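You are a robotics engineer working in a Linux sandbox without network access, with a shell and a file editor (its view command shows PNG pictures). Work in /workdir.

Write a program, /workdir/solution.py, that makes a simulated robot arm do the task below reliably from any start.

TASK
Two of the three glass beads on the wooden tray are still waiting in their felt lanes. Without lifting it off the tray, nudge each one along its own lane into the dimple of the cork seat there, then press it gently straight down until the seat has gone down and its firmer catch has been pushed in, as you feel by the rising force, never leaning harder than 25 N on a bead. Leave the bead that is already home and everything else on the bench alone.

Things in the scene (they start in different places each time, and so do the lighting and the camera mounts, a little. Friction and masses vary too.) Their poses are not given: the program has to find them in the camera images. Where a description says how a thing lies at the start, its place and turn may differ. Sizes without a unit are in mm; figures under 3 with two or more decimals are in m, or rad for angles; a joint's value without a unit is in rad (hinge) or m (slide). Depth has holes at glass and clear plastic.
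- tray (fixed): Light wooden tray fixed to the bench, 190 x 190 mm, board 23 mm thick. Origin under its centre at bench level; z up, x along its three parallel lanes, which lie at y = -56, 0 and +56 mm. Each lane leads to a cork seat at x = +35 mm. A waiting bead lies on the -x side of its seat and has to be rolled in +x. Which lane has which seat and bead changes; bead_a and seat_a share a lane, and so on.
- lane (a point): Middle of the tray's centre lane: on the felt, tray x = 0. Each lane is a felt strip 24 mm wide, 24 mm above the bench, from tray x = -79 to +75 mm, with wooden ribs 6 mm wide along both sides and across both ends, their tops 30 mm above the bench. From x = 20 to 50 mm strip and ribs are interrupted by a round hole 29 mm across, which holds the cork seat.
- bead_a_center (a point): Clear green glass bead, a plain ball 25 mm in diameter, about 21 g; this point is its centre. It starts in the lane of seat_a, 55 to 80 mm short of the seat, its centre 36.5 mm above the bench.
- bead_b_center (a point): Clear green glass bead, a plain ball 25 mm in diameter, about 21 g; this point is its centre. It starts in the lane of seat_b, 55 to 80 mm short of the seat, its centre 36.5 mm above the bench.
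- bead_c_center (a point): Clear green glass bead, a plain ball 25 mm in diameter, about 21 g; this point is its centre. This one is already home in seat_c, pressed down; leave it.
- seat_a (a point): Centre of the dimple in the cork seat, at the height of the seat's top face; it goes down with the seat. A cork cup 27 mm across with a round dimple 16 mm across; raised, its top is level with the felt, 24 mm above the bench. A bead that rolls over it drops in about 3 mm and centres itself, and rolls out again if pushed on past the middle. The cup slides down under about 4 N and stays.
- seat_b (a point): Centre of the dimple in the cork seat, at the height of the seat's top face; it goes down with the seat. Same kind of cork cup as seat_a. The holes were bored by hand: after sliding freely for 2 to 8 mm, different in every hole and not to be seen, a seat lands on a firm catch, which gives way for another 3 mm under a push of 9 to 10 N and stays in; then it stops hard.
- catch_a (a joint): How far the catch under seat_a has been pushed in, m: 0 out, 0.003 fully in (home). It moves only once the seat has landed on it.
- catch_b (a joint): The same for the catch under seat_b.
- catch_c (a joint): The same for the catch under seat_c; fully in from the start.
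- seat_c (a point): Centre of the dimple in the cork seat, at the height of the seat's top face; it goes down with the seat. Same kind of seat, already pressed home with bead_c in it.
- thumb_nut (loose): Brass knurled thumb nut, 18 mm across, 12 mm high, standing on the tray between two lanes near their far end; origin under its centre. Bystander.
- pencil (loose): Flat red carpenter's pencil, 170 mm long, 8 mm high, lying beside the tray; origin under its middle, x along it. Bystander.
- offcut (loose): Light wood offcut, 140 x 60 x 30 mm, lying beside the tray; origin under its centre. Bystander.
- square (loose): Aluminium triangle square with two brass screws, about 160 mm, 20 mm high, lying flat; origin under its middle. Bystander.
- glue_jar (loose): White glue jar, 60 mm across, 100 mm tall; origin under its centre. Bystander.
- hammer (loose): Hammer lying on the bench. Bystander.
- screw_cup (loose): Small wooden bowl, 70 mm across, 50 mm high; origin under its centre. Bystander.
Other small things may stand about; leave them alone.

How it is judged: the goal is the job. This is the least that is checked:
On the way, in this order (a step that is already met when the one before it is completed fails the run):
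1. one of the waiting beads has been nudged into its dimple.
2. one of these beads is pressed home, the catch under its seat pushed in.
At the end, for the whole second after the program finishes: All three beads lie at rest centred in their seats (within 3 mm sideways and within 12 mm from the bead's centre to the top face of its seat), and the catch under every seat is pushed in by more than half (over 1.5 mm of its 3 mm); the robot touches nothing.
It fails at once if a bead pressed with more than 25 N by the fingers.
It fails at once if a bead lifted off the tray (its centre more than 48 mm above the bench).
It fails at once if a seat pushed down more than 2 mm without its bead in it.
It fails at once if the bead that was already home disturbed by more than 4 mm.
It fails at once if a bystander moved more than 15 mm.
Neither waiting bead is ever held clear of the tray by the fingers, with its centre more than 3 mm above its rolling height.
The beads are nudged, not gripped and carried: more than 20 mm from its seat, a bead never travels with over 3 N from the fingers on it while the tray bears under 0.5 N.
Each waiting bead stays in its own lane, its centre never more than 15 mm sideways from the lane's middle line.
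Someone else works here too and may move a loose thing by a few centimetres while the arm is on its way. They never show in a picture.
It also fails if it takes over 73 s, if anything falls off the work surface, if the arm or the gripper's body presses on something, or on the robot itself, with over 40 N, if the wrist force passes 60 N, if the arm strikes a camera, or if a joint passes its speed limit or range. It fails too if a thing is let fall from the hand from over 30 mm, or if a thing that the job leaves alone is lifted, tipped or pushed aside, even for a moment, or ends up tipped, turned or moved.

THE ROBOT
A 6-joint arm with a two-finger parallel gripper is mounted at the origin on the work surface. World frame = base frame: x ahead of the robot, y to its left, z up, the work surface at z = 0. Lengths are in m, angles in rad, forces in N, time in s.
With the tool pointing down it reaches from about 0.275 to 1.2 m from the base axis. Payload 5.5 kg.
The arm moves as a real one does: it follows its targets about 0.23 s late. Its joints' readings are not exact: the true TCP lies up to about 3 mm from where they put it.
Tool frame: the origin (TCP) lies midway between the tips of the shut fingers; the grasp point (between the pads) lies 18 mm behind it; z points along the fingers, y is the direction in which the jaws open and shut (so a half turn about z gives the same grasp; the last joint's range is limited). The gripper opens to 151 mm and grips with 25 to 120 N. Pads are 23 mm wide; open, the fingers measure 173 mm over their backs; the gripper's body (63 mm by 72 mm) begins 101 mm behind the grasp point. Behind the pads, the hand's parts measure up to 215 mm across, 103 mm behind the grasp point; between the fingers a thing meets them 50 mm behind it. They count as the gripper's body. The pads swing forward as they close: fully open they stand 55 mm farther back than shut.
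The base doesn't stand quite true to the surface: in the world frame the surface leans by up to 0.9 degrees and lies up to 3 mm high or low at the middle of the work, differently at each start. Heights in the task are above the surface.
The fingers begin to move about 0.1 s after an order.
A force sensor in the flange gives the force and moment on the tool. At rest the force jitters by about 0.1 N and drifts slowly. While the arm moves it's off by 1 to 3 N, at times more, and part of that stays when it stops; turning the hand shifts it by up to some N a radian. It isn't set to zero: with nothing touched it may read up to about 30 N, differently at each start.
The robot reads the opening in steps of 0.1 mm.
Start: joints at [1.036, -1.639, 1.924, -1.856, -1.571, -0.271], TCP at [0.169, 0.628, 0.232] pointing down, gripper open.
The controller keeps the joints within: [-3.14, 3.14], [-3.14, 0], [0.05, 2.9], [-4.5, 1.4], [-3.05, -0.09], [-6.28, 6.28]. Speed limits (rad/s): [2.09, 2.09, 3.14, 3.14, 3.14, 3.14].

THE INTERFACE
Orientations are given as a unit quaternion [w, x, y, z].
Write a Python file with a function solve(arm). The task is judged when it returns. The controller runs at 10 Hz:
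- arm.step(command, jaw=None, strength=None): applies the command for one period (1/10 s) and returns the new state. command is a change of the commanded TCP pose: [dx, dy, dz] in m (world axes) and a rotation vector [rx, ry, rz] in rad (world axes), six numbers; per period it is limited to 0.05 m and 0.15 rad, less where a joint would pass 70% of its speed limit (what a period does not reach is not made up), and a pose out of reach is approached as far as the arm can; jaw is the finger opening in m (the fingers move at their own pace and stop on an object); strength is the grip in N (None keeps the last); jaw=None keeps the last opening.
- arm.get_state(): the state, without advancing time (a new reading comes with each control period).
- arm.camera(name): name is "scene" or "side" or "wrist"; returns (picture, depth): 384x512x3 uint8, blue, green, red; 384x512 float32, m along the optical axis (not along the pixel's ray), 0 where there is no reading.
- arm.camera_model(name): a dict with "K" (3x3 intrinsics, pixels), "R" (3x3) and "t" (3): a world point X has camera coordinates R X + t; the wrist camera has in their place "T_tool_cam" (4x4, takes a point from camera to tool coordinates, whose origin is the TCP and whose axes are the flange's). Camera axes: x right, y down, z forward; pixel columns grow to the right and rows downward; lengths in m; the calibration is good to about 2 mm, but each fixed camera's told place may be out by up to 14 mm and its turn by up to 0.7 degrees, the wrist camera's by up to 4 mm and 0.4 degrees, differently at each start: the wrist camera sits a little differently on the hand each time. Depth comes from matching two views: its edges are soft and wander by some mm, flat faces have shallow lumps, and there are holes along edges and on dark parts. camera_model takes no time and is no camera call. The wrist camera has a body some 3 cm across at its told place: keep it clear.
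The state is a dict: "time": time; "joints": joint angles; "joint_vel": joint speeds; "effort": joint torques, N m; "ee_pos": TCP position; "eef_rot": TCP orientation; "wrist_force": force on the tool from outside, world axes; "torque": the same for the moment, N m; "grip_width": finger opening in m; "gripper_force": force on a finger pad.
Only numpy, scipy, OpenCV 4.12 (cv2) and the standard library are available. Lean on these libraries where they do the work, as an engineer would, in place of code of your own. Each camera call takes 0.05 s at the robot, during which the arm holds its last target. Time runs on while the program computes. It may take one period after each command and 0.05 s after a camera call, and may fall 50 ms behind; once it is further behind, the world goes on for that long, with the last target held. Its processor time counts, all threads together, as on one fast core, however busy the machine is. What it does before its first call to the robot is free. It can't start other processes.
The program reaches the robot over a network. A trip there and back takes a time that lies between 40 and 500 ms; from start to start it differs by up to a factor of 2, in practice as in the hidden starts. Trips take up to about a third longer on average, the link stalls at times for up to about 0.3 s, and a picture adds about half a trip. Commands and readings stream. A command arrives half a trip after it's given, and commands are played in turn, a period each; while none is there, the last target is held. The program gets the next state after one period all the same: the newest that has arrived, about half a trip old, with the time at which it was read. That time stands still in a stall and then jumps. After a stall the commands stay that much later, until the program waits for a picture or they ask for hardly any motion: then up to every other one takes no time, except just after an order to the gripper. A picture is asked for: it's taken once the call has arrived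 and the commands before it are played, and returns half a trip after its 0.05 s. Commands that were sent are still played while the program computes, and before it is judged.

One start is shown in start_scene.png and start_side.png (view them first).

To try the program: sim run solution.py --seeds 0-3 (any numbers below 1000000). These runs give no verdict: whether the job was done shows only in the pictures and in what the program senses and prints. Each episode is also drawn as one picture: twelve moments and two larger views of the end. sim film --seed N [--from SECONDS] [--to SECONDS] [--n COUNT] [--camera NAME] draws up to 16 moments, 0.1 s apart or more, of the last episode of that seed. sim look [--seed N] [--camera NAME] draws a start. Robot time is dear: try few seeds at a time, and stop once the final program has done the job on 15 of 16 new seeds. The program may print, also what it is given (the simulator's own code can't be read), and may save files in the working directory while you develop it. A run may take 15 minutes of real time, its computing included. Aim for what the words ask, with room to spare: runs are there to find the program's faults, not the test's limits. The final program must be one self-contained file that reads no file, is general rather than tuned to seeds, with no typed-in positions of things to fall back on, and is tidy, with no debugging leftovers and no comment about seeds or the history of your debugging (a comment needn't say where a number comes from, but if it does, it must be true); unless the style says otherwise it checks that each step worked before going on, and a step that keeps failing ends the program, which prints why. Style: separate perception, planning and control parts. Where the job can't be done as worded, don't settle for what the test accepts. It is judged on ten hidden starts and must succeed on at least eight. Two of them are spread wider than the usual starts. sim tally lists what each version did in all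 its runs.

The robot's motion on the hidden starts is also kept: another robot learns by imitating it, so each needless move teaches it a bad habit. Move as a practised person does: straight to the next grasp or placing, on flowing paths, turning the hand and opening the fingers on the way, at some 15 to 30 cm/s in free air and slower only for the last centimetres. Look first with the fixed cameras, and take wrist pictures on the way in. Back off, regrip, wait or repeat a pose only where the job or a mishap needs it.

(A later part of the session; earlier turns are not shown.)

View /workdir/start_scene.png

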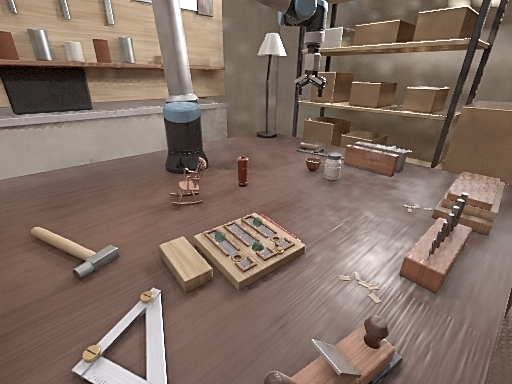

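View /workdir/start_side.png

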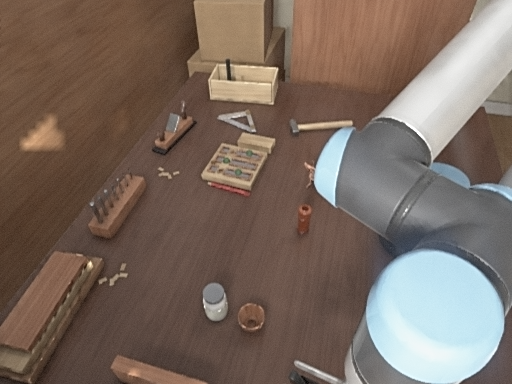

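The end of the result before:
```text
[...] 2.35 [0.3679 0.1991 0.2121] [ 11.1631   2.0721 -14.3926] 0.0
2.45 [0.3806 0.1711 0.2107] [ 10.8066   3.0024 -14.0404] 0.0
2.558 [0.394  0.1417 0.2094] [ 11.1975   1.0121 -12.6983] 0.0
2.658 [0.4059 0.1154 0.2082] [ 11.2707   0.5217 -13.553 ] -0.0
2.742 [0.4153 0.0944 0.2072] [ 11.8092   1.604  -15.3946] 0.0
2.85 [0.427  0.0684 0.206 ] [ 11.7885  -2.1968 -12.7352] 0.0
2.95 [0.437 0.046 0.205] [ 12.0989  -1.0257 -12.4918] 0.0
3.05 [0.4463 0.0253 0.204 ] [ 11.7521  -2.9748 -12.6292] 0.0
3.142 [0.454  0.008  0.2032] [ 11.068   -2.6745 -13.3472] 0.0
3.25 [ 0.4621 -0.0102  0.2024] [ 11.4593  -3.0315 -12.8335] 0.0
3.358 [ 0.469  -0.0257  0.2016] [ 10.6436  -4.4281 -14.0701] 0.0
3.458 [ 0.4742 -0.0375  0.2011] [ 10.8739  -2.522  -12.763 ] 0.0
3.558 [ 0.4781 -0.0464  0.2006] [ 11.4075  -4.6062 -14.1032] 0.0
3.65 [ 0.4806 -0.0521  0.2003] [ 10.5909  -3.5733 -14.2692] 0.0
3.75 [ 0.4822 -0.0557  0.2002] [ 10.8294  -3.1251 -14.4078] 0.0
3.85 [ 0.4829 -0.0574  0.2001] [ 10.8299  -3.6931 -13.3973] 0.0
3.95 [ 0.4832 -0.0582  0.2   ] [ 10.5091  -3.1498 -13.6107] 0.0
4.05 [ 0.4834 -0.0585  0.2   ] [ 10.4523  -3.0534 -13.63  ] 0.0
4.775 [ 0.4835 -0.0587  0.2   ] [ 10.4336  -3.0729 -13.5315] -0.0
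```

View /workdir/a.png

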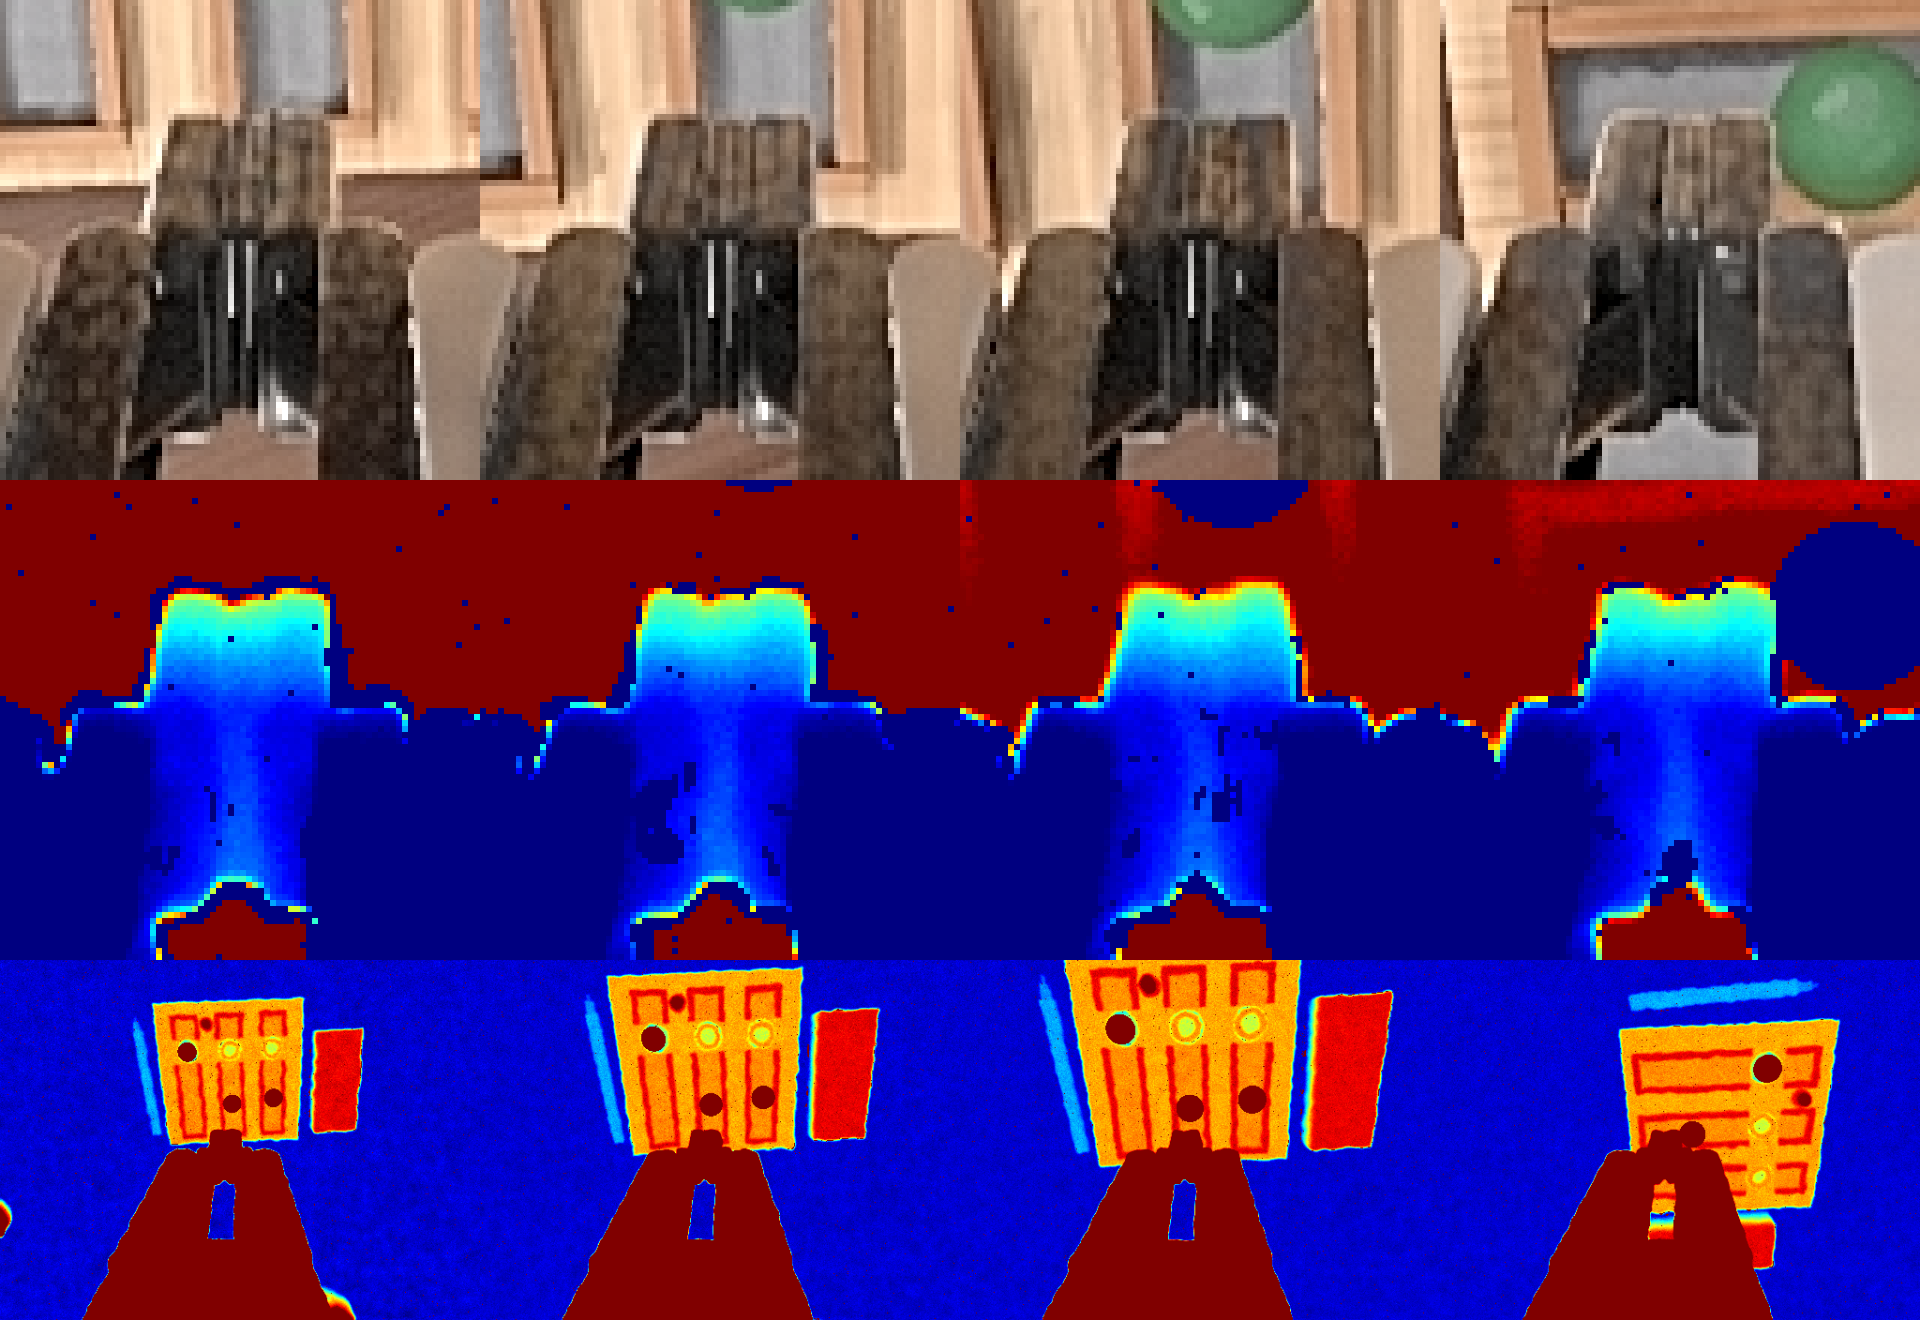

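```bash
cd /workdir; cat > perc.py <<'E'
import cv2
import numpy as np
from scipy import ndimage, optimize
from scipy.spatial.transform import Rotation

cv2.setNumThreads(1)

TRAY_HALF = 0.095
BOARD_Z, FELT_Z, RIB_Z = 0.023, 0.024, 0.030
LANES_Y = (-0.056, 0.0, 0.056)
LANE_START, LANE_END, LANE_HALF, RIB_WIDTH = -0.079, 0.075, 0.012, 0.006
SEAT_X, SEAT_GAP_HALF = 0.035, 0.015
BEAD_R = 0.0125
ROLLING_Z = FELT_Z + BEAD_R
SEATED_Z = ROLLING_Z - 0.003
PAD_HALF = 0.0115


class TaskError(Exception):
    """A step of the job has failed for good."""


def frame(rotation, origin):
    T = np.eye(4)
    T[:3, :3], T[:3, 3] = rotation.as_matrix(), origin
    return T


def apply(T, points):
    return np.asarray(points) @ T[:3, :3].T + T[:3, 3]


class View:
    """A colour and depth picture with the pose of the camera that took it."""

    def __init__(self, picture, depth, K, pose):
        self.picture, self.depth, self.K, self.pose = picture, depth, K, pose
        rows, cols = np.indices(depth.shape)
        self.rays = np.stack([(cols - K[0, 2]) / K[0, 0], (rows - K[1, 2]) / K[1, 1],
                              np.ones(depth.shape)], axis=-1)

    def points(self, reference, stride=1):
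        """The measured points in the frame `reference`."""
        depth, rays = self.depth[::stride, ::stride], self.rays[::stride, ::stride]
        valid = depth > 0
        return apply(np.linalg.inv(reference) @ self.pose, rays[valid] * depth[valid, None])

    def sample(self, reference, points):
        """Colour and measured height (nan if none) where `points` of `reference` appear."""
        to_camera = np.linalg.inv(self.pose) @ reference
        seen = apply(to_camera, points)
        rays = seen / np.maximum(seen[..., 2:], 1e-3)
        pixels = (rays @ self.K.T)[..., :2].astype(np.float32)
        colour = cv2.remap(self.picture, pixels, None, cv2.INTER_LINEAR)
        depth = cv2.remap(self.depth, pixels, None, cv2.INTER_NEAREST)
        height = apply(np.linalg.inv(to_camera), rays * depth[..., None])[..., 2]
        return colour.astype(np.float32), np.where(depth > 0, height, np.nan)


def grid(half, cell):
    """x and y of a square grid centred on the origin; x grows with the column."""
    ticks = np.arange(-round(half / cell), round(half / cell) + 1) * cell
    return np.meshgrid(ticks, ticks)


def tray_layout(x, y):
    """Masks of the board, the felt and the ribs at tray coordinates x, y."""
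    across = np.min([np.abs(y - lane) for lane in LANES_Y], axis=0)
    outside = np.maximum(across - LANE_HALF, np.maximum(LANE_START - x, x - LANE_END))
    off_seat = np.abs(x - SEAT_X) > SEAT_GAP_HALF
    board = np.maximum(np.abs(x), np.abs(y)) < TRAY_HALF
    return board, off_seat & (outside < 0), off_seat & (outside >= 0) & (outside < RIB_WIDTH)


def find_bench(view):
    """A frame on the bench's surface, as near to the world frame as can be."""
    points = view.points(np.eye(4), stride=4)
    reach = np.hypot(points[:, 0], points[:, 1])
    points = points[(np.abs(points[:, 2]) < 0.05) & (reach > 0.2) & (reach < 1.0)]
    if len(points) < 200:
        raise TaskError("the bench is not in view")
    design = np.c_[points[:, :2], np.ones(len(points))]
    plane = np.array([0, 0, np.median(points[:, 2])])
    for band in (0.015, 0.008, 0.004, 0.004):
        near = np.abs(design @ plane - points[:, 2]) < band
        plane = np.linalg.lstsq(design[near], points[near, 2], rcond=None)[0]
    return frame(Rotation.from_rotvec([plane[1], -plane[0], 0]), [0, 0, plane[2]])


def match_tray(view, centre, half, yaws, cell=0.004):
    bench = find_bench(view)
    x, y = grid(half, cell)
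    x, y = x + centre[0], y + centre[1]
    colour, height = view.sample(bench, np.stack([x, y, np.full_like(x, FELT_Z)], axis=-1))
    warmth = (colour[..., 2] - colour[..., 0]) / (colour[..., 2] + 10)
    wood = (np.clip(warmth / 0.2, 0, 1) * (np.abs(height - 0.026) < 0.012)).astype(np.float32)
    wood = cv2.GaussianBlur(wood, (0, 0), 0.7)
    u, v = grid(1.3 * TRAY_HALF, cell)
    margin = len(u) // 2
    best_score, best = -1.0, None
    sc=[]
    for yaw in yaws:
        c, s = np.cos(yaw), np.sin(yaw)
        board, felt, _ = tray_layout(c * u + s * v, c * v - s * u)
        template = cv2.GaussianBlur((board & ~felt).astype(np.float32), (0, 0), 0.7)
        _, score, _, (col, row) = cv2.minMaxLoc(cv2.matchTemplate(wood, template, cv2.TM_CCOEFF_NORMED))
        sc.append(score)
        if score > best_score:
            at = row + margin, col + margin
            best_score, best = score, frame(Rotation.from_euler("z", yaw), [x[at], y[at], 0])
    return bench @ best, best_score, np.array(sc), wood
E
cat > t1.py <<'E'
from perc import *
import pickle,time
W=[]
for i in range(8):
    d=pickle.load(open(f"data/cap{i}.pkl","rb"))
    for n in("scene","side"):
        m=d[n+"_m"]; T=np.eye(4);T[:3,:3]=m["R"];T[:3,3]=m["t"]
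        t=time.process_time()
        v=View(*d[n],m["K"],np.linalg.inv(T))
        Tr,s,sc,w=match_tray(v,(.55,0),.55,np.radians(np.arange(0,360,5)))
        k=sc.argmax()
        print(i,n,Tr[:3,3].round(3),np.degrees(np.arctan2(Tr[1,0],Tr[0,0])).round(),round(s,2),sc[(k+np.array([18,36,54]))%72].round(2),time.process_time()-t)
        W.append(w)
cv2.imwrite("a.png",np.vstack([np.hstack(W[i:i+4]) for i in range(0,16,4)])*255)
E
OMP_NUM_THREADS=1 python3 t1.py
```

View /workdir/a.png

```text
0 scene [0.318 0.168 0.023] 0.0 1.0 [1. 1. 1.] 0.1944991519999999
0 side [ 0.706 -0.292 -0.019] 0.0 1.0 [1. 1. 1.] 0.19020980499999995
1 scene [ 0.334 -0.248 -0.006] 0.0 1.0 [1. 1. 1.] 0.18468226700000012
1 side [ 0.71   0.356 -0.015] -0.0 1.0 [1. 1. 1.] 0.17729988299999988
2 scene [ 0.65   0.14  -0.007] -0.0 1.0 [1. 1. 1.] 0.15883474899999994
2 side [0.734 0.108 0.011] 0.0 1.0 [1. 1. 1.] 0.13000843299999998
3 scene [ 0.126 -0.332  0.019] 125.0 1.0 [0.36 0.37 0.58] 0.1813453920000001
3 side [ 0.15  -0.288 -0.003] 5.0 1.0 [0.93 1.   1.  ] 0.18233002600000003
4 scene [0.17  0.392 0.005] -0.0 1.0 [0.72 1.   1.  ] 0.18094043500000012
4 side [ 0.25  -0.204 -0.015] 5.0 1.0 [0.81 0.99 0.93] 0.17864016500000002
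5 scene [ 0.506 -0.204  0.001] -0.0 1.0 [1. 1. 1.] 0.17879614399999966
5 side [ 0.61  -0.348 -0.002] -0.0 1.0 [1. 1. 1.] 0.17819686700000004
6 scene [ 0.21  -0.232  0.008] 0.0 1.0 [1.   0.84 1.  ] 0.16314394900000018
6 side [ 0.758 -0.152  0.006] 0.0 1.0 [1. 1. 1.] 0.15986784900000028
7 scene [ 0.482 -0.308 -0.003] 5.0 1.0 [1.   0.46 0.84] 0.16239975200000023
7 side [ 0.258 -0.264 -0.014] 15.0 1.0 [1.   1.   0.94] 0.1629657889999998
[ WARN:0@3.328] global loadsave.cpp:1063 imwrite_ Unsupported depth image for selected encoder is fallbacked to CV_8U.
```

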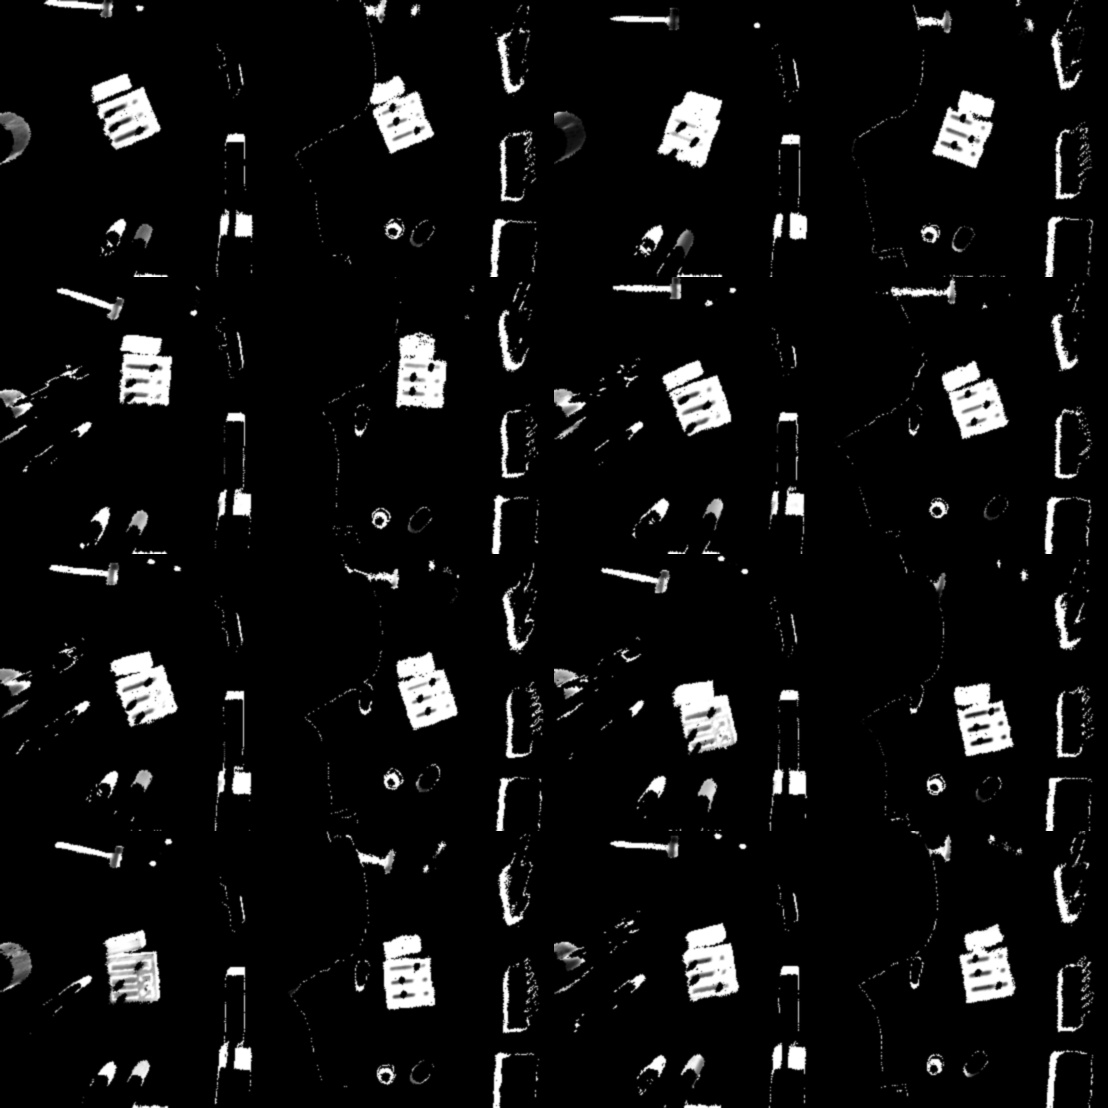

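```bash
cd /workdir; cat > solution.py <<'E'
"""Roll the two waiting glass beads into their cork seats and press them home.

The shut fingertips serve as one blunt finger. The hand is turned so that the wrist camera
is ahead of them along the lanes and sees both the fingertips and the bead they push.
Lengths are in m, angles in rad, forces in N; a frame is a 4x4 matrix.
"""
from dataclasses import dataclass

import cv2
import numpy as np
from scipy import ndimage, optimize
from scipy.spatial.transform import Rotation

cv2.setNumThreads(1)

# The tray and the beads, in the tray's frame.
TRAY_HALF = 0.095
BOARD_Z, FELT_Z, RIB_Z = 0.023, 0.024, 0.030
LANES_Y = np.array([-0.056, 0.0, 0.056])
LANE_START, LANE_END, LANE_HALF, RIB_WIDTH = -0.079, 0.075, 0.012, 0.006
SEAT_X, SEAT_GAP_HALF = 0.035, 0.015
BEAD_R = 0.0125
ROLLING_Z = FELT_Z + BEAD_R     # a bead's centre on the felt,
SEATED_Z = ROLLING_Z - 0.003    # in the dimple of a raised seat,
HOME_Z = SEATED_Z - 0.008       # and pressed home in a hole of middling depth

# The robot.
PERIOD = 0.1
PAD_HALF = 0.0115               # from the TCP to the pushing face of the shut fingers


class TaskError(Exception):
    """A step of the job has failed."""


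def frame(rotation, origin):
    T = np.eye(4)
    T[:3, :3], T[:3, 3] = rotation.as_matrix(), origin
    return T


def apply(T, points):
    return np.asarray(points) @ T[:3, :3].T + T[:3, 3]


# ---------------------------------------------------------------------------- perception

class View:
    """A colour and depth picture with the pose of the camera that took it."""

    def __init__(self, picture, depth, K, pose):
        self.picture, self.depth, self.K, self.pose = picture, depth, K, pose

    def rays(self, rows, cols):
        """Pixel directions in the camera's frame, scaled to unit depth."""
        return np.c_[cols, rows, np.ones(len(rows))] @ np.linalg.inv(self.K).T

    def points(self, reference, stride=1):
        """The measured points, in the frame `reference`."""
        rows, cols = stride * np.array(np.nonzero(self.depth[::stride, ::stride]))
        seen = self.rays(rows, cols) * self.depth[rows, cols, None]
        return apply(np.linalg.inv(reference) @ self.pose, seen)

    def sample(self, reference, points):
        """Colour and measured height (nan if none) where a grid of points appears."""
        to_camera = np.linalg.inv(self.pose) @ reference
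        seen = apply(to_camera, points)
        rays = seen / seen[..., 2:]
        pixels = (rays @ self.K.T)[..., :2].astype(np.float32)
        colour = cv2.remap(self.picture, pixels, None, cv2.INTER_LINEAR)
        depth = cv2.remap(self.depth, pixels, None, cv2.INTER_NEAREST)
        height = apply(np.linalg.inv(to_camera), rays * depth[..., None])[..., 2]
        return colour.astype(float), np.where(depth > 0, height, np.nan)


@dataclass
class Sighting:
    """A bead as seen from `eye`; the distance to `centre` follows from its apparent size."""
    eye: np.ndarray
    centre: np.ndarray

    def at_height(self, reference, z):
        """Where the bead is in the frame `reference` if its centre lies at height z."""
        eye, centre = apply(np.linalg.inv(reference), [self.eye, self.centre])
        return eye + (centre - eye) * (z - eye[2]) / (centre[2] - eye[2])


def find_beads(view):
    """Glass beads: round, green holes in the depth picture."""
    blue, green, red = cv2.split(view.picture.astype(np.float32))
    greenness = (green - np.maximum(red, blue)) / (green + 10)
    near_green = cv2.dilate((greenness > 0.04).astype(np.uint8), np.ones((5, 5), np.uint8))
    holes = cv2.morphologyEx(near_green & (view.depth == 0), cv2.MORPH_OPEN,
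                             cv2.getStructuringElement(cv2.MORPH_ELLIPSE, (3, 3)))
    labels, _ = ndimage.label(ndimage.binary_fill_holes(holes))
    sightings = []
    for rows, cols in ndimage.value_indices(labels, ignore_value=0).values():
        if len(rows) < 12 or np.median(greenness[rows, cols]) < 0.02:
            continue
        rays = view.rays(rows, cols)
        lengths = np.linalg.norm(rays, axis=1)
        solid_angles = 1 / (lengths ** 3 * view.K[0, 0] * view.K[1, 1])
        direction = solid_angles @ (rays / lengths[:, None])
        direction /= np.linalg.norm(direction)
        half_angle = np.arccos(1 - solid_angles.sum() / (2 * np.pi))
        if np.mean(rays @ direction / lengths > np.cos(1.1 * half_angle)) > 0.8:
            centre = apply(view.pose, direction * BEAD_R / np.sin(half_angle))
            sightings.append(Sighting(view.pose[:3, 3], centre))
    return sightings


def beads_by_lane(sightings, tray, tolerance=0.008):
    """The sightings that lie in a lane of the tray, by the lane's index."""
    found = {}
    for sighting in sightings:
        x, y, _ = sighting.at_height(tray, SEATED_Z)
        lane = int(np.argmin(np.abs(LANES_Y - y)))
        if abs(y - LANES_Y[lane]) < tolerance and LANE_START < x < LANE_END:
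            found[lane] = sighting
    return found


def find_bench(view):
    """A frame on the bench's surface, as near to the world frame as can be."""
    points = view.points(np.eye(4), stride=4)
    reach = np.hypot(points[:, 0], points[:, 1])
    points = points[(np.abs(points[:, 2]) < 0.05) & (reach > 0.2) & (reach < 1.0)]
    if len(points) < 200:
        raise TaskError("the bench is not in view")
    design = np.c_[points[:, :2], np.ones(len(points))]
    plane = np.array([0, 0, np.percentile(points[:, 2], 35)])
    for band in (0.012, 0.008, 0.004, 0.004):
        near = np.abs(design @ plane - points[:, 2]) < band
        plane = np.linalg.lstsq(design[near], points[near, 2], rcond=None)[0]
    return frame(Rotation.from_rotvec([plane[1], -plane[0], 0]), [0, 0, plane[2]])


def tray_layout(half, cell):
    """A grid over the tray, indexed [x, y], and its masks of board, felt and ribs."""
    ticks = np.arange(-half, half + cell / 2, cell)
    x, y = np.meshgrid(ticks, ticks, indexing="ij")
    across = np.abs(y[..., None] - LANES_Y).min(axis=-1)
    outside = np.maximum(across - LANE_HALF, np.maximum(LANE_START - x, x - LANE_END))
    off_seat = np.abs(x - SEAT_X) > SEAT_GAP_HALF
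    board = np.maximum(np.abs(x), np.abs(y)) < TRAY_HALF
    felt = off_seat & (outside < 0)
    ribs = off_seat & (outside >= 0) & (outside < RIB_WIDTH)
    return np.stack([x, y, np.full_like(x, FELT_Z)], axis=-1), board, felt, ribs


def tray_candidates(bench, sightings):
    """Tray frames that have one bead in a seat and the others short of theirs."""
    rolling = np.array([sighting.at_height(bench, ROLLING_Z) for sighting in sightings])
    turns = Rotation.from_euler("z", np.radians(np.arange(0, 360, 2))[:, None])
    for index, sighting in enumerate(sightings):
        home = sighting.at_height(bench, HOME_Z)
        offsets = np.delete(rolling, index, axis=0) - home
        offsets = offsets[np.linalg.norm(offsets, axis=1) < 2 * TRAY_HALF]
        if len(offsets) == 0:
            continue
        along, across, _ = np.moveaxis(offsets @ turns.as_matrix(), -1, 0)
        for lane, lane_y in enumerate(LANES_Y):
            astray = np.abs(across[..., None] + lane_y - np.delete(LANES_Y, lane)).min(axis=-1)
            fits = (astray < 0.010) & (along < -0.015) & (along > LANE_START - SEAT_X)
            for k in np.flatnonzero(fits.sum(axis=1) >= min(2, len(offsets))):
                yield bench @ frame(turns[k], home - turns[k].apply([SEAT_X, lane_y, HOME_Z]))


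def find_tray(view, sightings):
    """The candidate tray frame that looks most like raised wood with grey lanes, and its score."""
    points, board, felt, _ = tray_layout(0.120, 0.004)
    expected = ndimage.gaussian_filter(board - 0.7 * felt, 0.7)
    best, best_score = None, 0.0
    for tray in tray_candidates(find_bench(view), sightings):
        colour, height = view.sample(tray, points)
        visible = height < 0.045
        wood = (colour[..., 2] - colour[..., 0]) * (height > 0.014)
        if visible.mean() > 0.4 and wood[visible].any():
            score = np.corrcoef(wood[visible], expected[visible])[0, 1]
            if score > best_score:
                best, best_score = tray, score
    return best, best_score


def refine_tray(view, tray):
    """Fit the relief of the ribs to a close depth picture."""
    half, cell = 0.100, 0.0004
    _, _, felt, ribs = tray_layout(half + cell / 2, cell)
    relief = BOARD_Z + (FELT_Z - BOARD_Z) * felt + (RIB_Z - BOARD_Z) * ribs
    relief = cv2.GaussianBlur(relief, (0, 0), 0.0018 / cell)
    points = view.points(tray, stride=2)
    points = points[(np.abs(points[:, :2]).max(axis=1) < TRAY_HALF - 0.005)
                    & (np.abs(points[:, 2] - FELT_Z) < 0.012)]

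    def correction(p):
        return frame(Rotation.from_rotvec(p[3:]), p[:3])

    def misfit(p):
        moved = apply(np.linalg.inv(correction(p)), points)
        cells = (moved[:, :2].T + half + cell / 2) / cell
        return moved[:, 2] - ndimage.map_coordinates(relief, cells, order=1, mode="nearest")

    fit = optimize.least_squares(misfit, np.zeros(6), loss="soft_l1", f_scale=0.001,
                                 x_scale=[1, 1, 1, 10, 10, 10], ftol=1e-4, max_nfev=25)
    return tray @ correction(fit.x), np.median(np.abs(fit.fun))
E
cat > t1.py <<'E'
from solution import *
import pickle,time,glob
def yaw(T): return np.degrees(np.arctan2(T[1,0],T[0,0])).round(2)
for i in range(8):
    d=pickle.load(open(f"data/cap{i}.pkl","rb"))
    for n in("scene","side"):
        m=d[n+"_m"]; T=np.eye(4);T[:3,:3]=m["R"];T[:3,3]=m["t"]
        t=time.process_time()
        v=View(*d[n],m["K"],np.linalg.inv(T)); b=find_beads(v)
        Tr,s=find_tray(v,b)
        print(i,n,len(b),Tr[:3,3].round(3),yaw(Tr),round(s,2),{k:x.at_height(Tr,ROLLING_Z)[:2].round(3) for k,x in beads_by_lane(b,Tr,.02).items()},round(time.process_time()-t,3))
pics,log,m=pickle.load(open("data/ex1.pkl","rb"))
for (im,dep),s,_,_ in pics[:4]:
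    t=time.process_time()
    v=View(im,dep,m["wrist"]["K"],frame(Rotation.from_quat(np.roll(s["eef_rot"],-1)),s["ee_pos"])@m["wrist"]["T_tool_cam"]); b=find_beads(v)
    Tr,s=find_tray(v,b); t1=time.process_time(); T2,r=refine_tray(v,Tr)
    print(len(b),Tr[:3,3].round(4),yaw(Tr),round(s,2),T2[:3,3].round(4),yaw(T2),r,t1-t,time.process_time()-t1)
    print([apply(np.linalg.inv(T2),x.centre).round(4) for x in b])
E
OMP_NUM_THREADS=1 python3 t1.py
```

```text
Traceback (most recent call last):
  File "/workdir/t1.py", line 11, in <module>
    print(i,n,len(b),Tr[:3,3].round(3),yaw(Tr),round(s,2),{k:x.at_height(Tr,ROLLING_Z)[:2].round(3) for k,x in beads_by_lane(b,Tr,.02).items()},round(time.process_time()-t,3))
                     ~~^^^^^^
TypeError: 'NoneType' object is not subscriptable
```

```bash
cd /workdir; cat > t2.py <<'E'
from solution import *
import pickle,time,glob
out=[]
for i in range(8):
    d=pickle.load(open(f"data/cap{i}.pkl","rb"))
    for n in("scene","side"):
        m=d[n+"_m"]; T=np.eye(4);T[:3,:3]=m["R"];T[:3,3]=m["t"]
        v=View(*d[n],m["K"],np.linalg.inv(T)); b=find_beads(v); B=find_bench(v)
        print(i,n,B[2].round(3),[x.at_height(B,.03).round(3) for x in b],len(list(tray_candidates(B,b))) if b else 0)
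        p=m["K"]@(m["R"]@[.53,0,0.03]+m["t"]);u,w=(p[:2]/p[2]).astype(int)
        im=d[n][0].copy(); im2=im.copy(); im2[d[n][1]==0]//=3
        out.append(cv2.resize(np.vstack([im[w-40:w+40,u-60:u+60],im2[w-40:w+40,u-60:u+60]]),None,fx=4,fy=4,interpolation=0))
cv2.imwrite("a.png",np.vstack([np.hstack(out[i:i+4]) for i in (0,4,12)]))
E
python3 t2.py
```

View /workdir/a.png

```text
0 scene [-0.008  0.016  1.     0.023] [] 0
0 side [-0.011  0.014  1.    -0.007] [array([ 0.457, -0.116,  0.03 ]), array([ 0.471, -0.062,  0.03 ])] 66
1 scene [-0.01   0.005  1.    -0.001] [array([ 0.514, -0.055,  0.03 ])] 0
1 side [-0.018 -0.003  1.    -0.001] [array([0.487, 0.032, 0.03 ])] 0
2 scene [ 0.018  0.     1.    -0.018] [] 0
2 side [ 0.017 -0.007  1.    -0.001] [array([ 0.536, -0.09 ,  0.03 ])] 0
3 scene [-0.015 -0.002  1.     0.02 ] [array([ 0.524, -0.07 ,  0.03 ]), array([ 0.616, -0.047,  0.03 ])] 69
3 side [-0.016  0.003  1.     0.001] [array([ 0.541, -0.08 ,  0.03 ]), array([0.566, 0.03 , 0.03 ])] 76
4 scene [ 0.003  0.022  1.    -0.004] [] 0
4 side [ 0.011  0.016  1.    -0.015] [] 0
5 scene [0.    0.016 1.    0.004] [] 0
5 side [ 0.007  0.013  1.    -0.001] [array([0.635, 0.081, 0.03 ]), array([0.574, 0.144, 0.03 ]), array([0.59 , 0.198, 0.03 ])] 18
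6 scene [-0.006  0.004  1.     0.01 ] [] 0
6 side [-0.001  0.002  1.     0.007] [array([0.493, 0.048, 0.03 ]), array([0.5  , 0.105, 0.03 ])] 66
7 scene [-0.005  0.008  1.     0.002] [] 0
7 side [ 0.002  0.019  1.    -0.009] [array([0.58 , 0.019, 0.03 ])] 0
```

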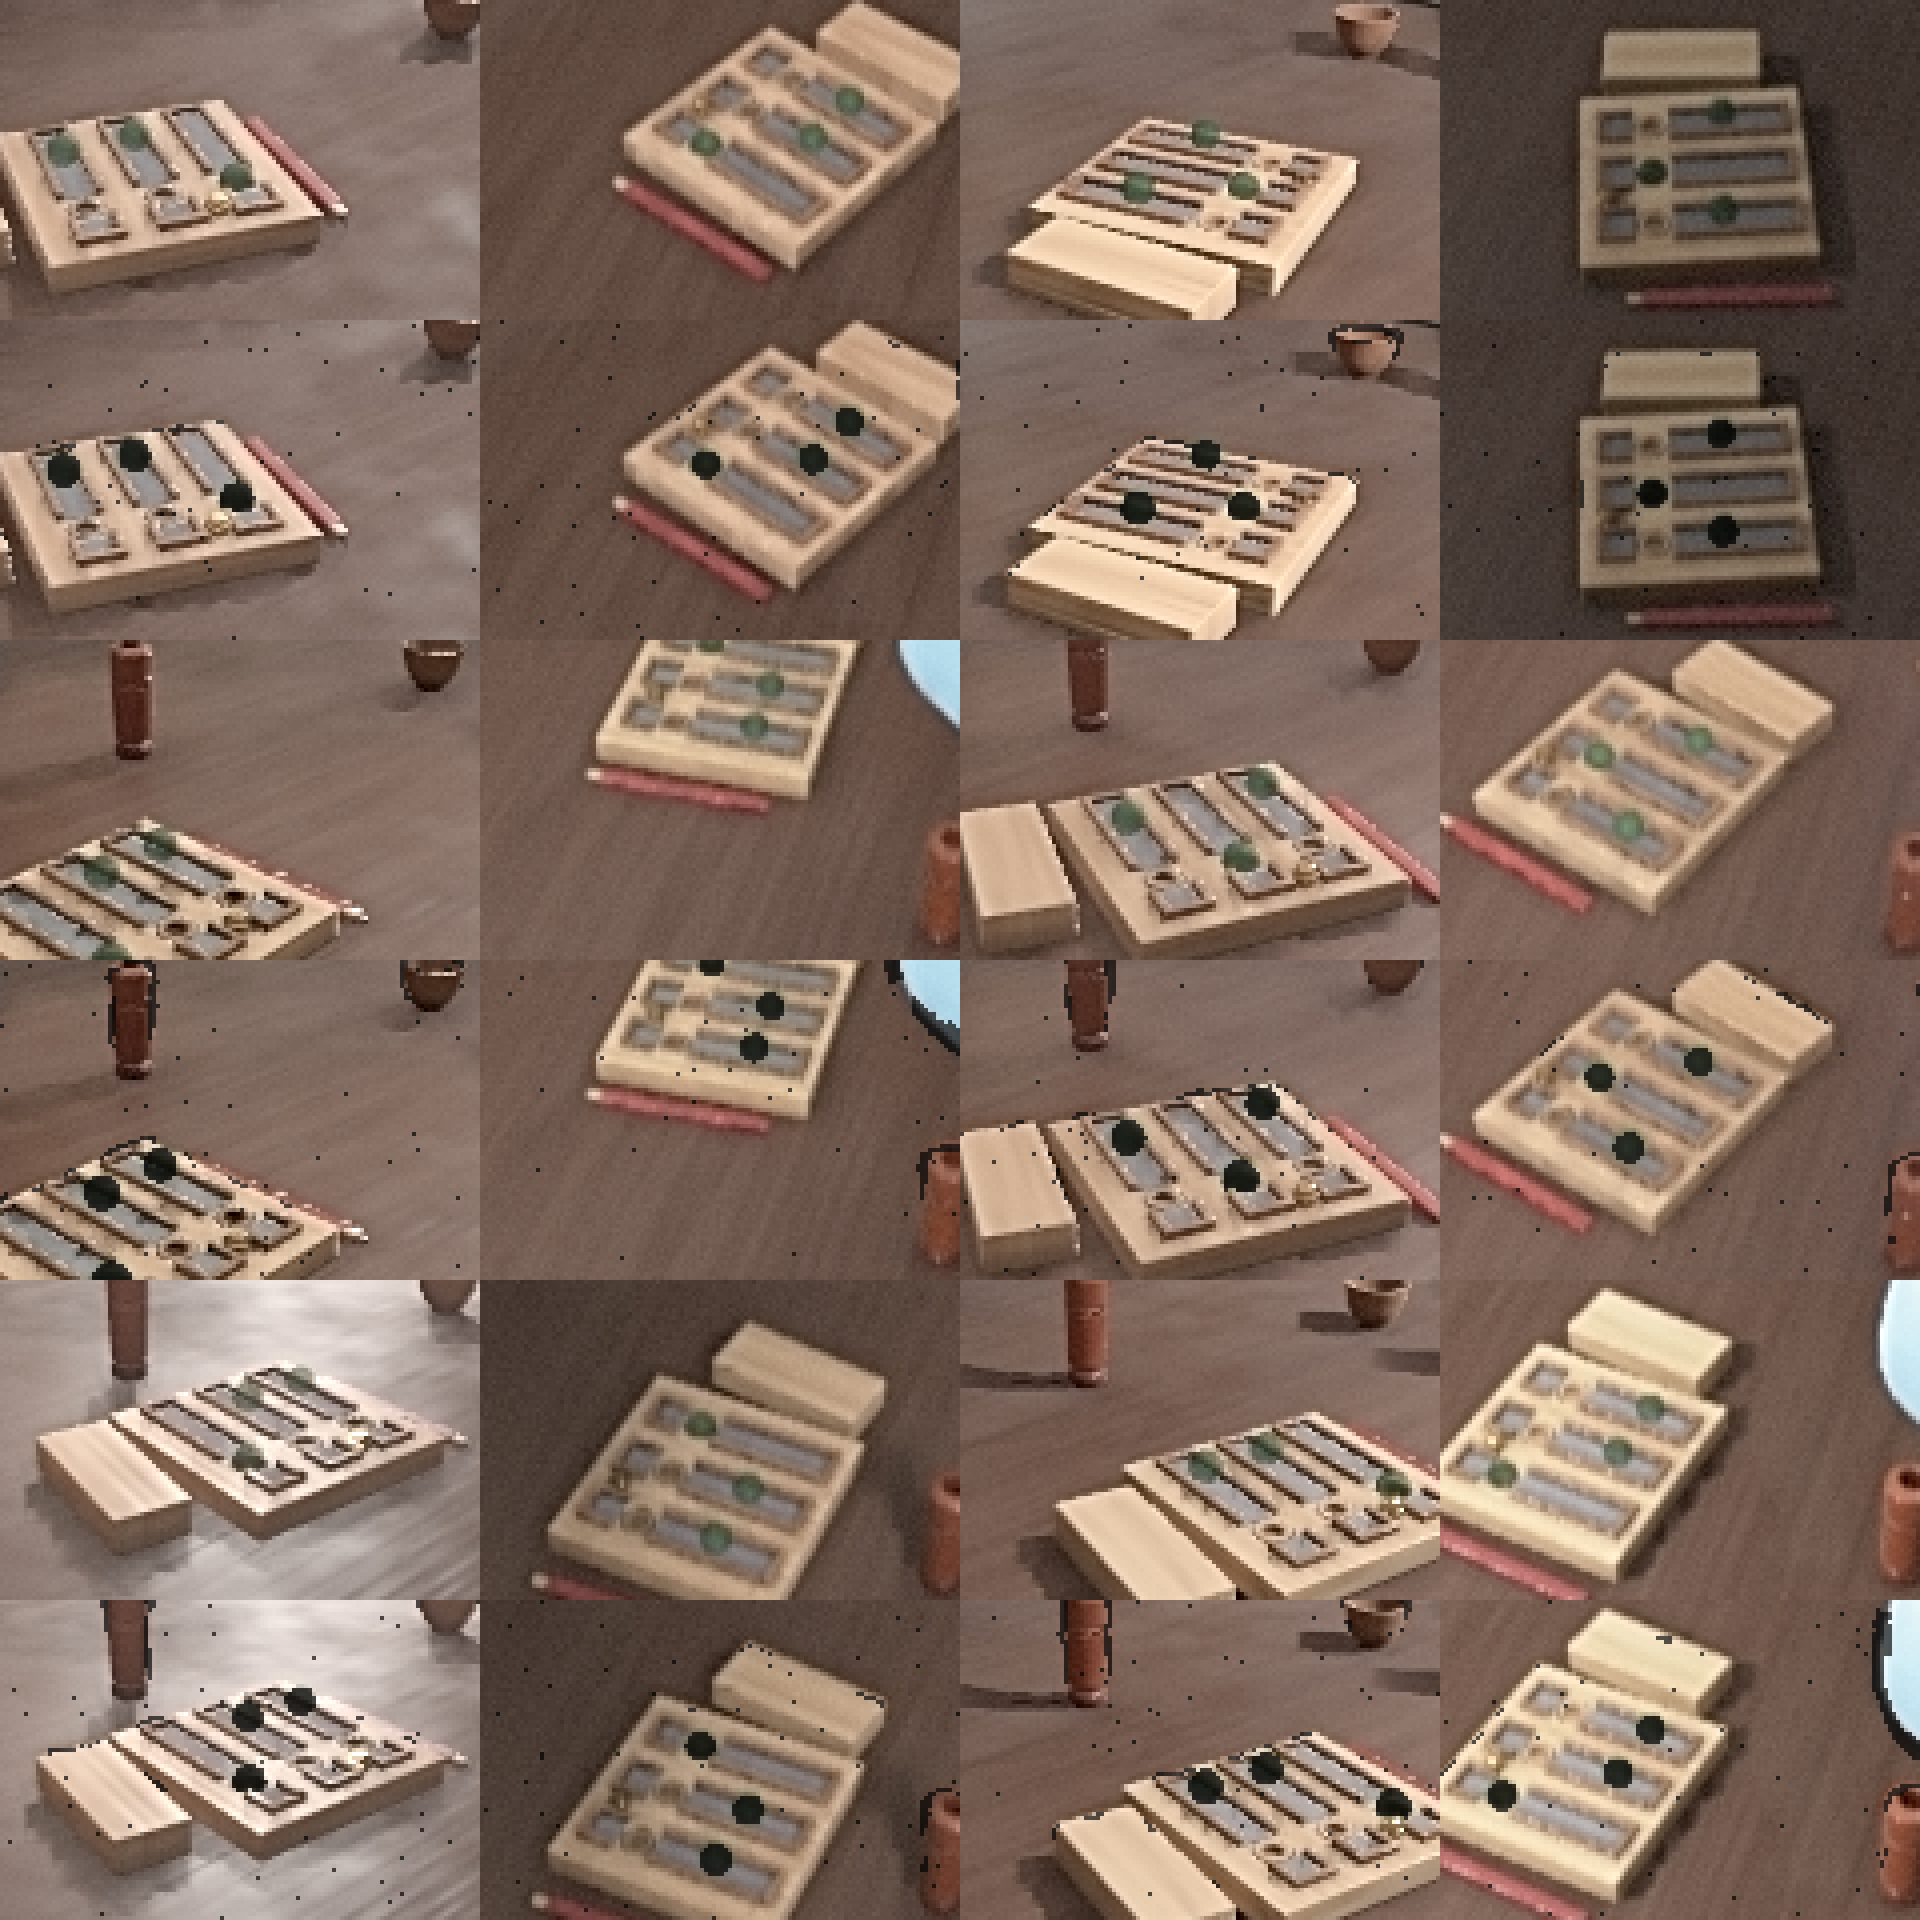

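```bash
cd /workdir; python3 - <<'E'
s=open("solution.py").read()
a=s.index("def find_beads"); b=s.index("def beads_by_lane")
s=s[:a]+'''def find_beads(view, least_width):
    """Glass beads: round, greenish holes in the depth picture, at least so many pixels wide."""
    _, green, red = cv2.split(view.picture.astype(np.float32))
    greenness = (green - red) / (green + red + 10)
    disc = cv2.getStructuringElement(cv2.MORPH_ELLIPSE, (least_width, least_width))
    labels, _ = ndimage.label(cv2.morphologyEx((view.depth == 0).astype(np.uint8),
                                               cv2.MORPH_OPEN, disc))
    sightings = []
    for rows, cols in ndimage.value_indices(labels, ignore_value=0).values():
        if np.percentile(greenness[rows, cols], 75) < -0.02:
            continue
        rays = view.rays(rows, cols)
        lengths = np.linalg.norm(rays, axis=1)
        solid_angles = 1 / (lengths ** 3 * view.K[0, 0] * view.K[1, 1])
        direction = solid_angles @ (rays / lengths[:, None])
        direction /= np.linalg.norm(direction)
        half_angle = np.arccos(1 - solid_angles.sum() / (2 * np.pi))
        roundness = np.mean(rays @ direction / lengths > np.cos(1.1 * half_angle))
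        eye, centre = view.pose[:3, 3], apply(view.pose, direction * BEAD_R / np.sin(half_angle))
        near_bench = abs(centre[2] - SEATED_Z) < 0.3 * (eye[2] - SEATED_Z)
        if roundness > 0.85 and near_bench:
            sightings.append(Sighting(eye, centre))
    return sightings


'''+s[b:]
open("solution.py","w").write(s)
E
sed -i '0,/find_beads(v)/s//find_beads(v,5)/; s/find_beads(v)/find_beads(v,13)/' t1.py; OMP_NUM_THREADS=1 python3 t1.py
```

```text
0 scene 3 [ 0.503 -0.072  0.017] -22.0 0.75 {1: array([-0.032, -0.001]), 0: array([-0.028, -0.057]), 2: array([0.053, 0.048])} 0.026
0 side 9 [ 0.501 -0.067 -0.013] -24.0 0.76 {0: array([-0.025, -0.058]), 1: array([-0.033, -0.003]), 2: array([0.027, 0.064])} 0.065
1 scene 3 [ 0.527 -0.    -0.006] 20.0 0.66 {2: array([-0.022,  0.056]), 0: array([-0.025, -0.059]), 1: array([ 0.043, -0.021])} 0.022
1 side 8 [ 0.524 -0.008 -0.01 ] 20.0 0.75 {0: array([-0.025, -0.056]), 1: array([0.035, 0.01 ]), 2: array([-0.02 ,  0.056])} 0.025
2 scene 4 [ 0.576 -0.135 -0.008] -0.0 0.69 {2: array([-0.042,  0.048]), 1: array([-0.038, -0.007]), 0: array([ 0.048, -0.065])} 0.019
2 side 6 [ 0.573 -0.137  0.009] 4.0 0.67 {0: array([ 0.031, -0.043]), 1: array([-0.036,  0.001]), 2: array([-0.036,  0.057])} 0.025
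3 scene 3 [ 0.577 -0.031  0.012] -18.0 0.73 {2: array([-0.036,  0.055]), 0: array([-0.028, -0.058]), 1: array([ 0.051, -0.009])} 0.02
3 side 7 [ 0.585 -0.03  -0.009] -20.0 0.8 {0: array([-0.028, -0.057]), 1: array([0.028, 0.008]), 2: array([-0.043,  0.054])} 0.022
4 scene 3 [ 0.579  0.022 -0.002] -22.0 0.69 {2: array([-0.031,  0.053]), 1: array([-0.04 , -0.005]), 0: array([ 0.052, -0.063])} 0.017
4 side 7 [ 0.601  0.024 -0.008] -18.0 0.79 {0: array([ 0.028, -0.048]), 1: array([-0.039,  0.001]), 2: array([-0.024,  0.057])} 0.029
5 scene 3 [0.612 0.142 0.006] -18.0 0.56 {2: array([-0.047,  0.047]), 1: array([-0.045, -0.01 ]), 0: array([ 0.052, -0.07 ])} 0.018
5 side 9 [0.614 0.14  0.005] -12.0 0.73 {0: array([ 0.028, -0.049]), 1: array([-0.043, -0.   ]), 2: array([-0.04 ,  0.056])} 0.044
6 scene 4 [0.498 0.051 0.007] 160.0 0.24 {0: array([ 0.014, -0.044]), 1: array([0.005, 0.009])} 0.079
6 side 9 [0.525 0.05  0.007] -6.0 0.77 {0: array([ 0.03 , -0.047]), 1: array([-0.034,  0.001]), 2: array([-0.033,  0.057])} 0.026
7 scene 3 [ 0.618  0.017 -0.001] -6.0 0.66 {1: array([-0.044,  0.002]), 0: array([-0.047, -0.055]), 2: array([0.048, 0.04 ])} 0.018
7 side 9 [ 0.622  0.017 -0.008] -10.0 0.75 {0: array([-0.043, -0.057]), 1: array([-0.044,  0.   ]), 2: array([0.028, 0.064])} 0.025
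3 [ 0.5065 -0.0702  0.0045] -22.0 0.88 [ 0.5066 -0.0702  0.0046] -21.74 0.0006786856437273163 0.022192290999999975 0.07142071000000005
[array([0.0347, 0.0569, 0.019 ]), array([-0.0294, -0.0565,  0.0327]), array([-0.0367,  0.0003,  0.0272])]
3 [ 0.5064 -0.0704  0.0045] -22.0 0.86 [ 0.5064 -0.0706  0.0045] -21.84 0.0006530468888911525 0.014164910999999947 0.04914601500000004
[array([0.035 , 0.0569, 0.0214]), array([-0.0286, -0.0564,  0.0357]), array([-0.0348, -0.    ,  0.0341])]
3 [ 0.5063 -0.0707  0.0045] -22.0 0.83 [ 0.5065 -0.071   0.0045] -21.84 0.0006726036435402271 0.013166486000000033 0.058070950999999926
[array([0.0348, 0.057 , 0.0217]), array([-0.0291, -0.0563,  0.0354]), array([-0.0355, -0.0001,  0.0329])]
2 [ 0.5086 -0.0717  0.0042] -22.0 0.91 [ 0.5086 -0.0721  0.0044] -21.71 0.0006537061793702552 0.03252580500000013 0.05538714099999997
[array([0.0359, 0.0557, 0.0228]), array([-0.0341, -0.0019,  0.0308])]
```

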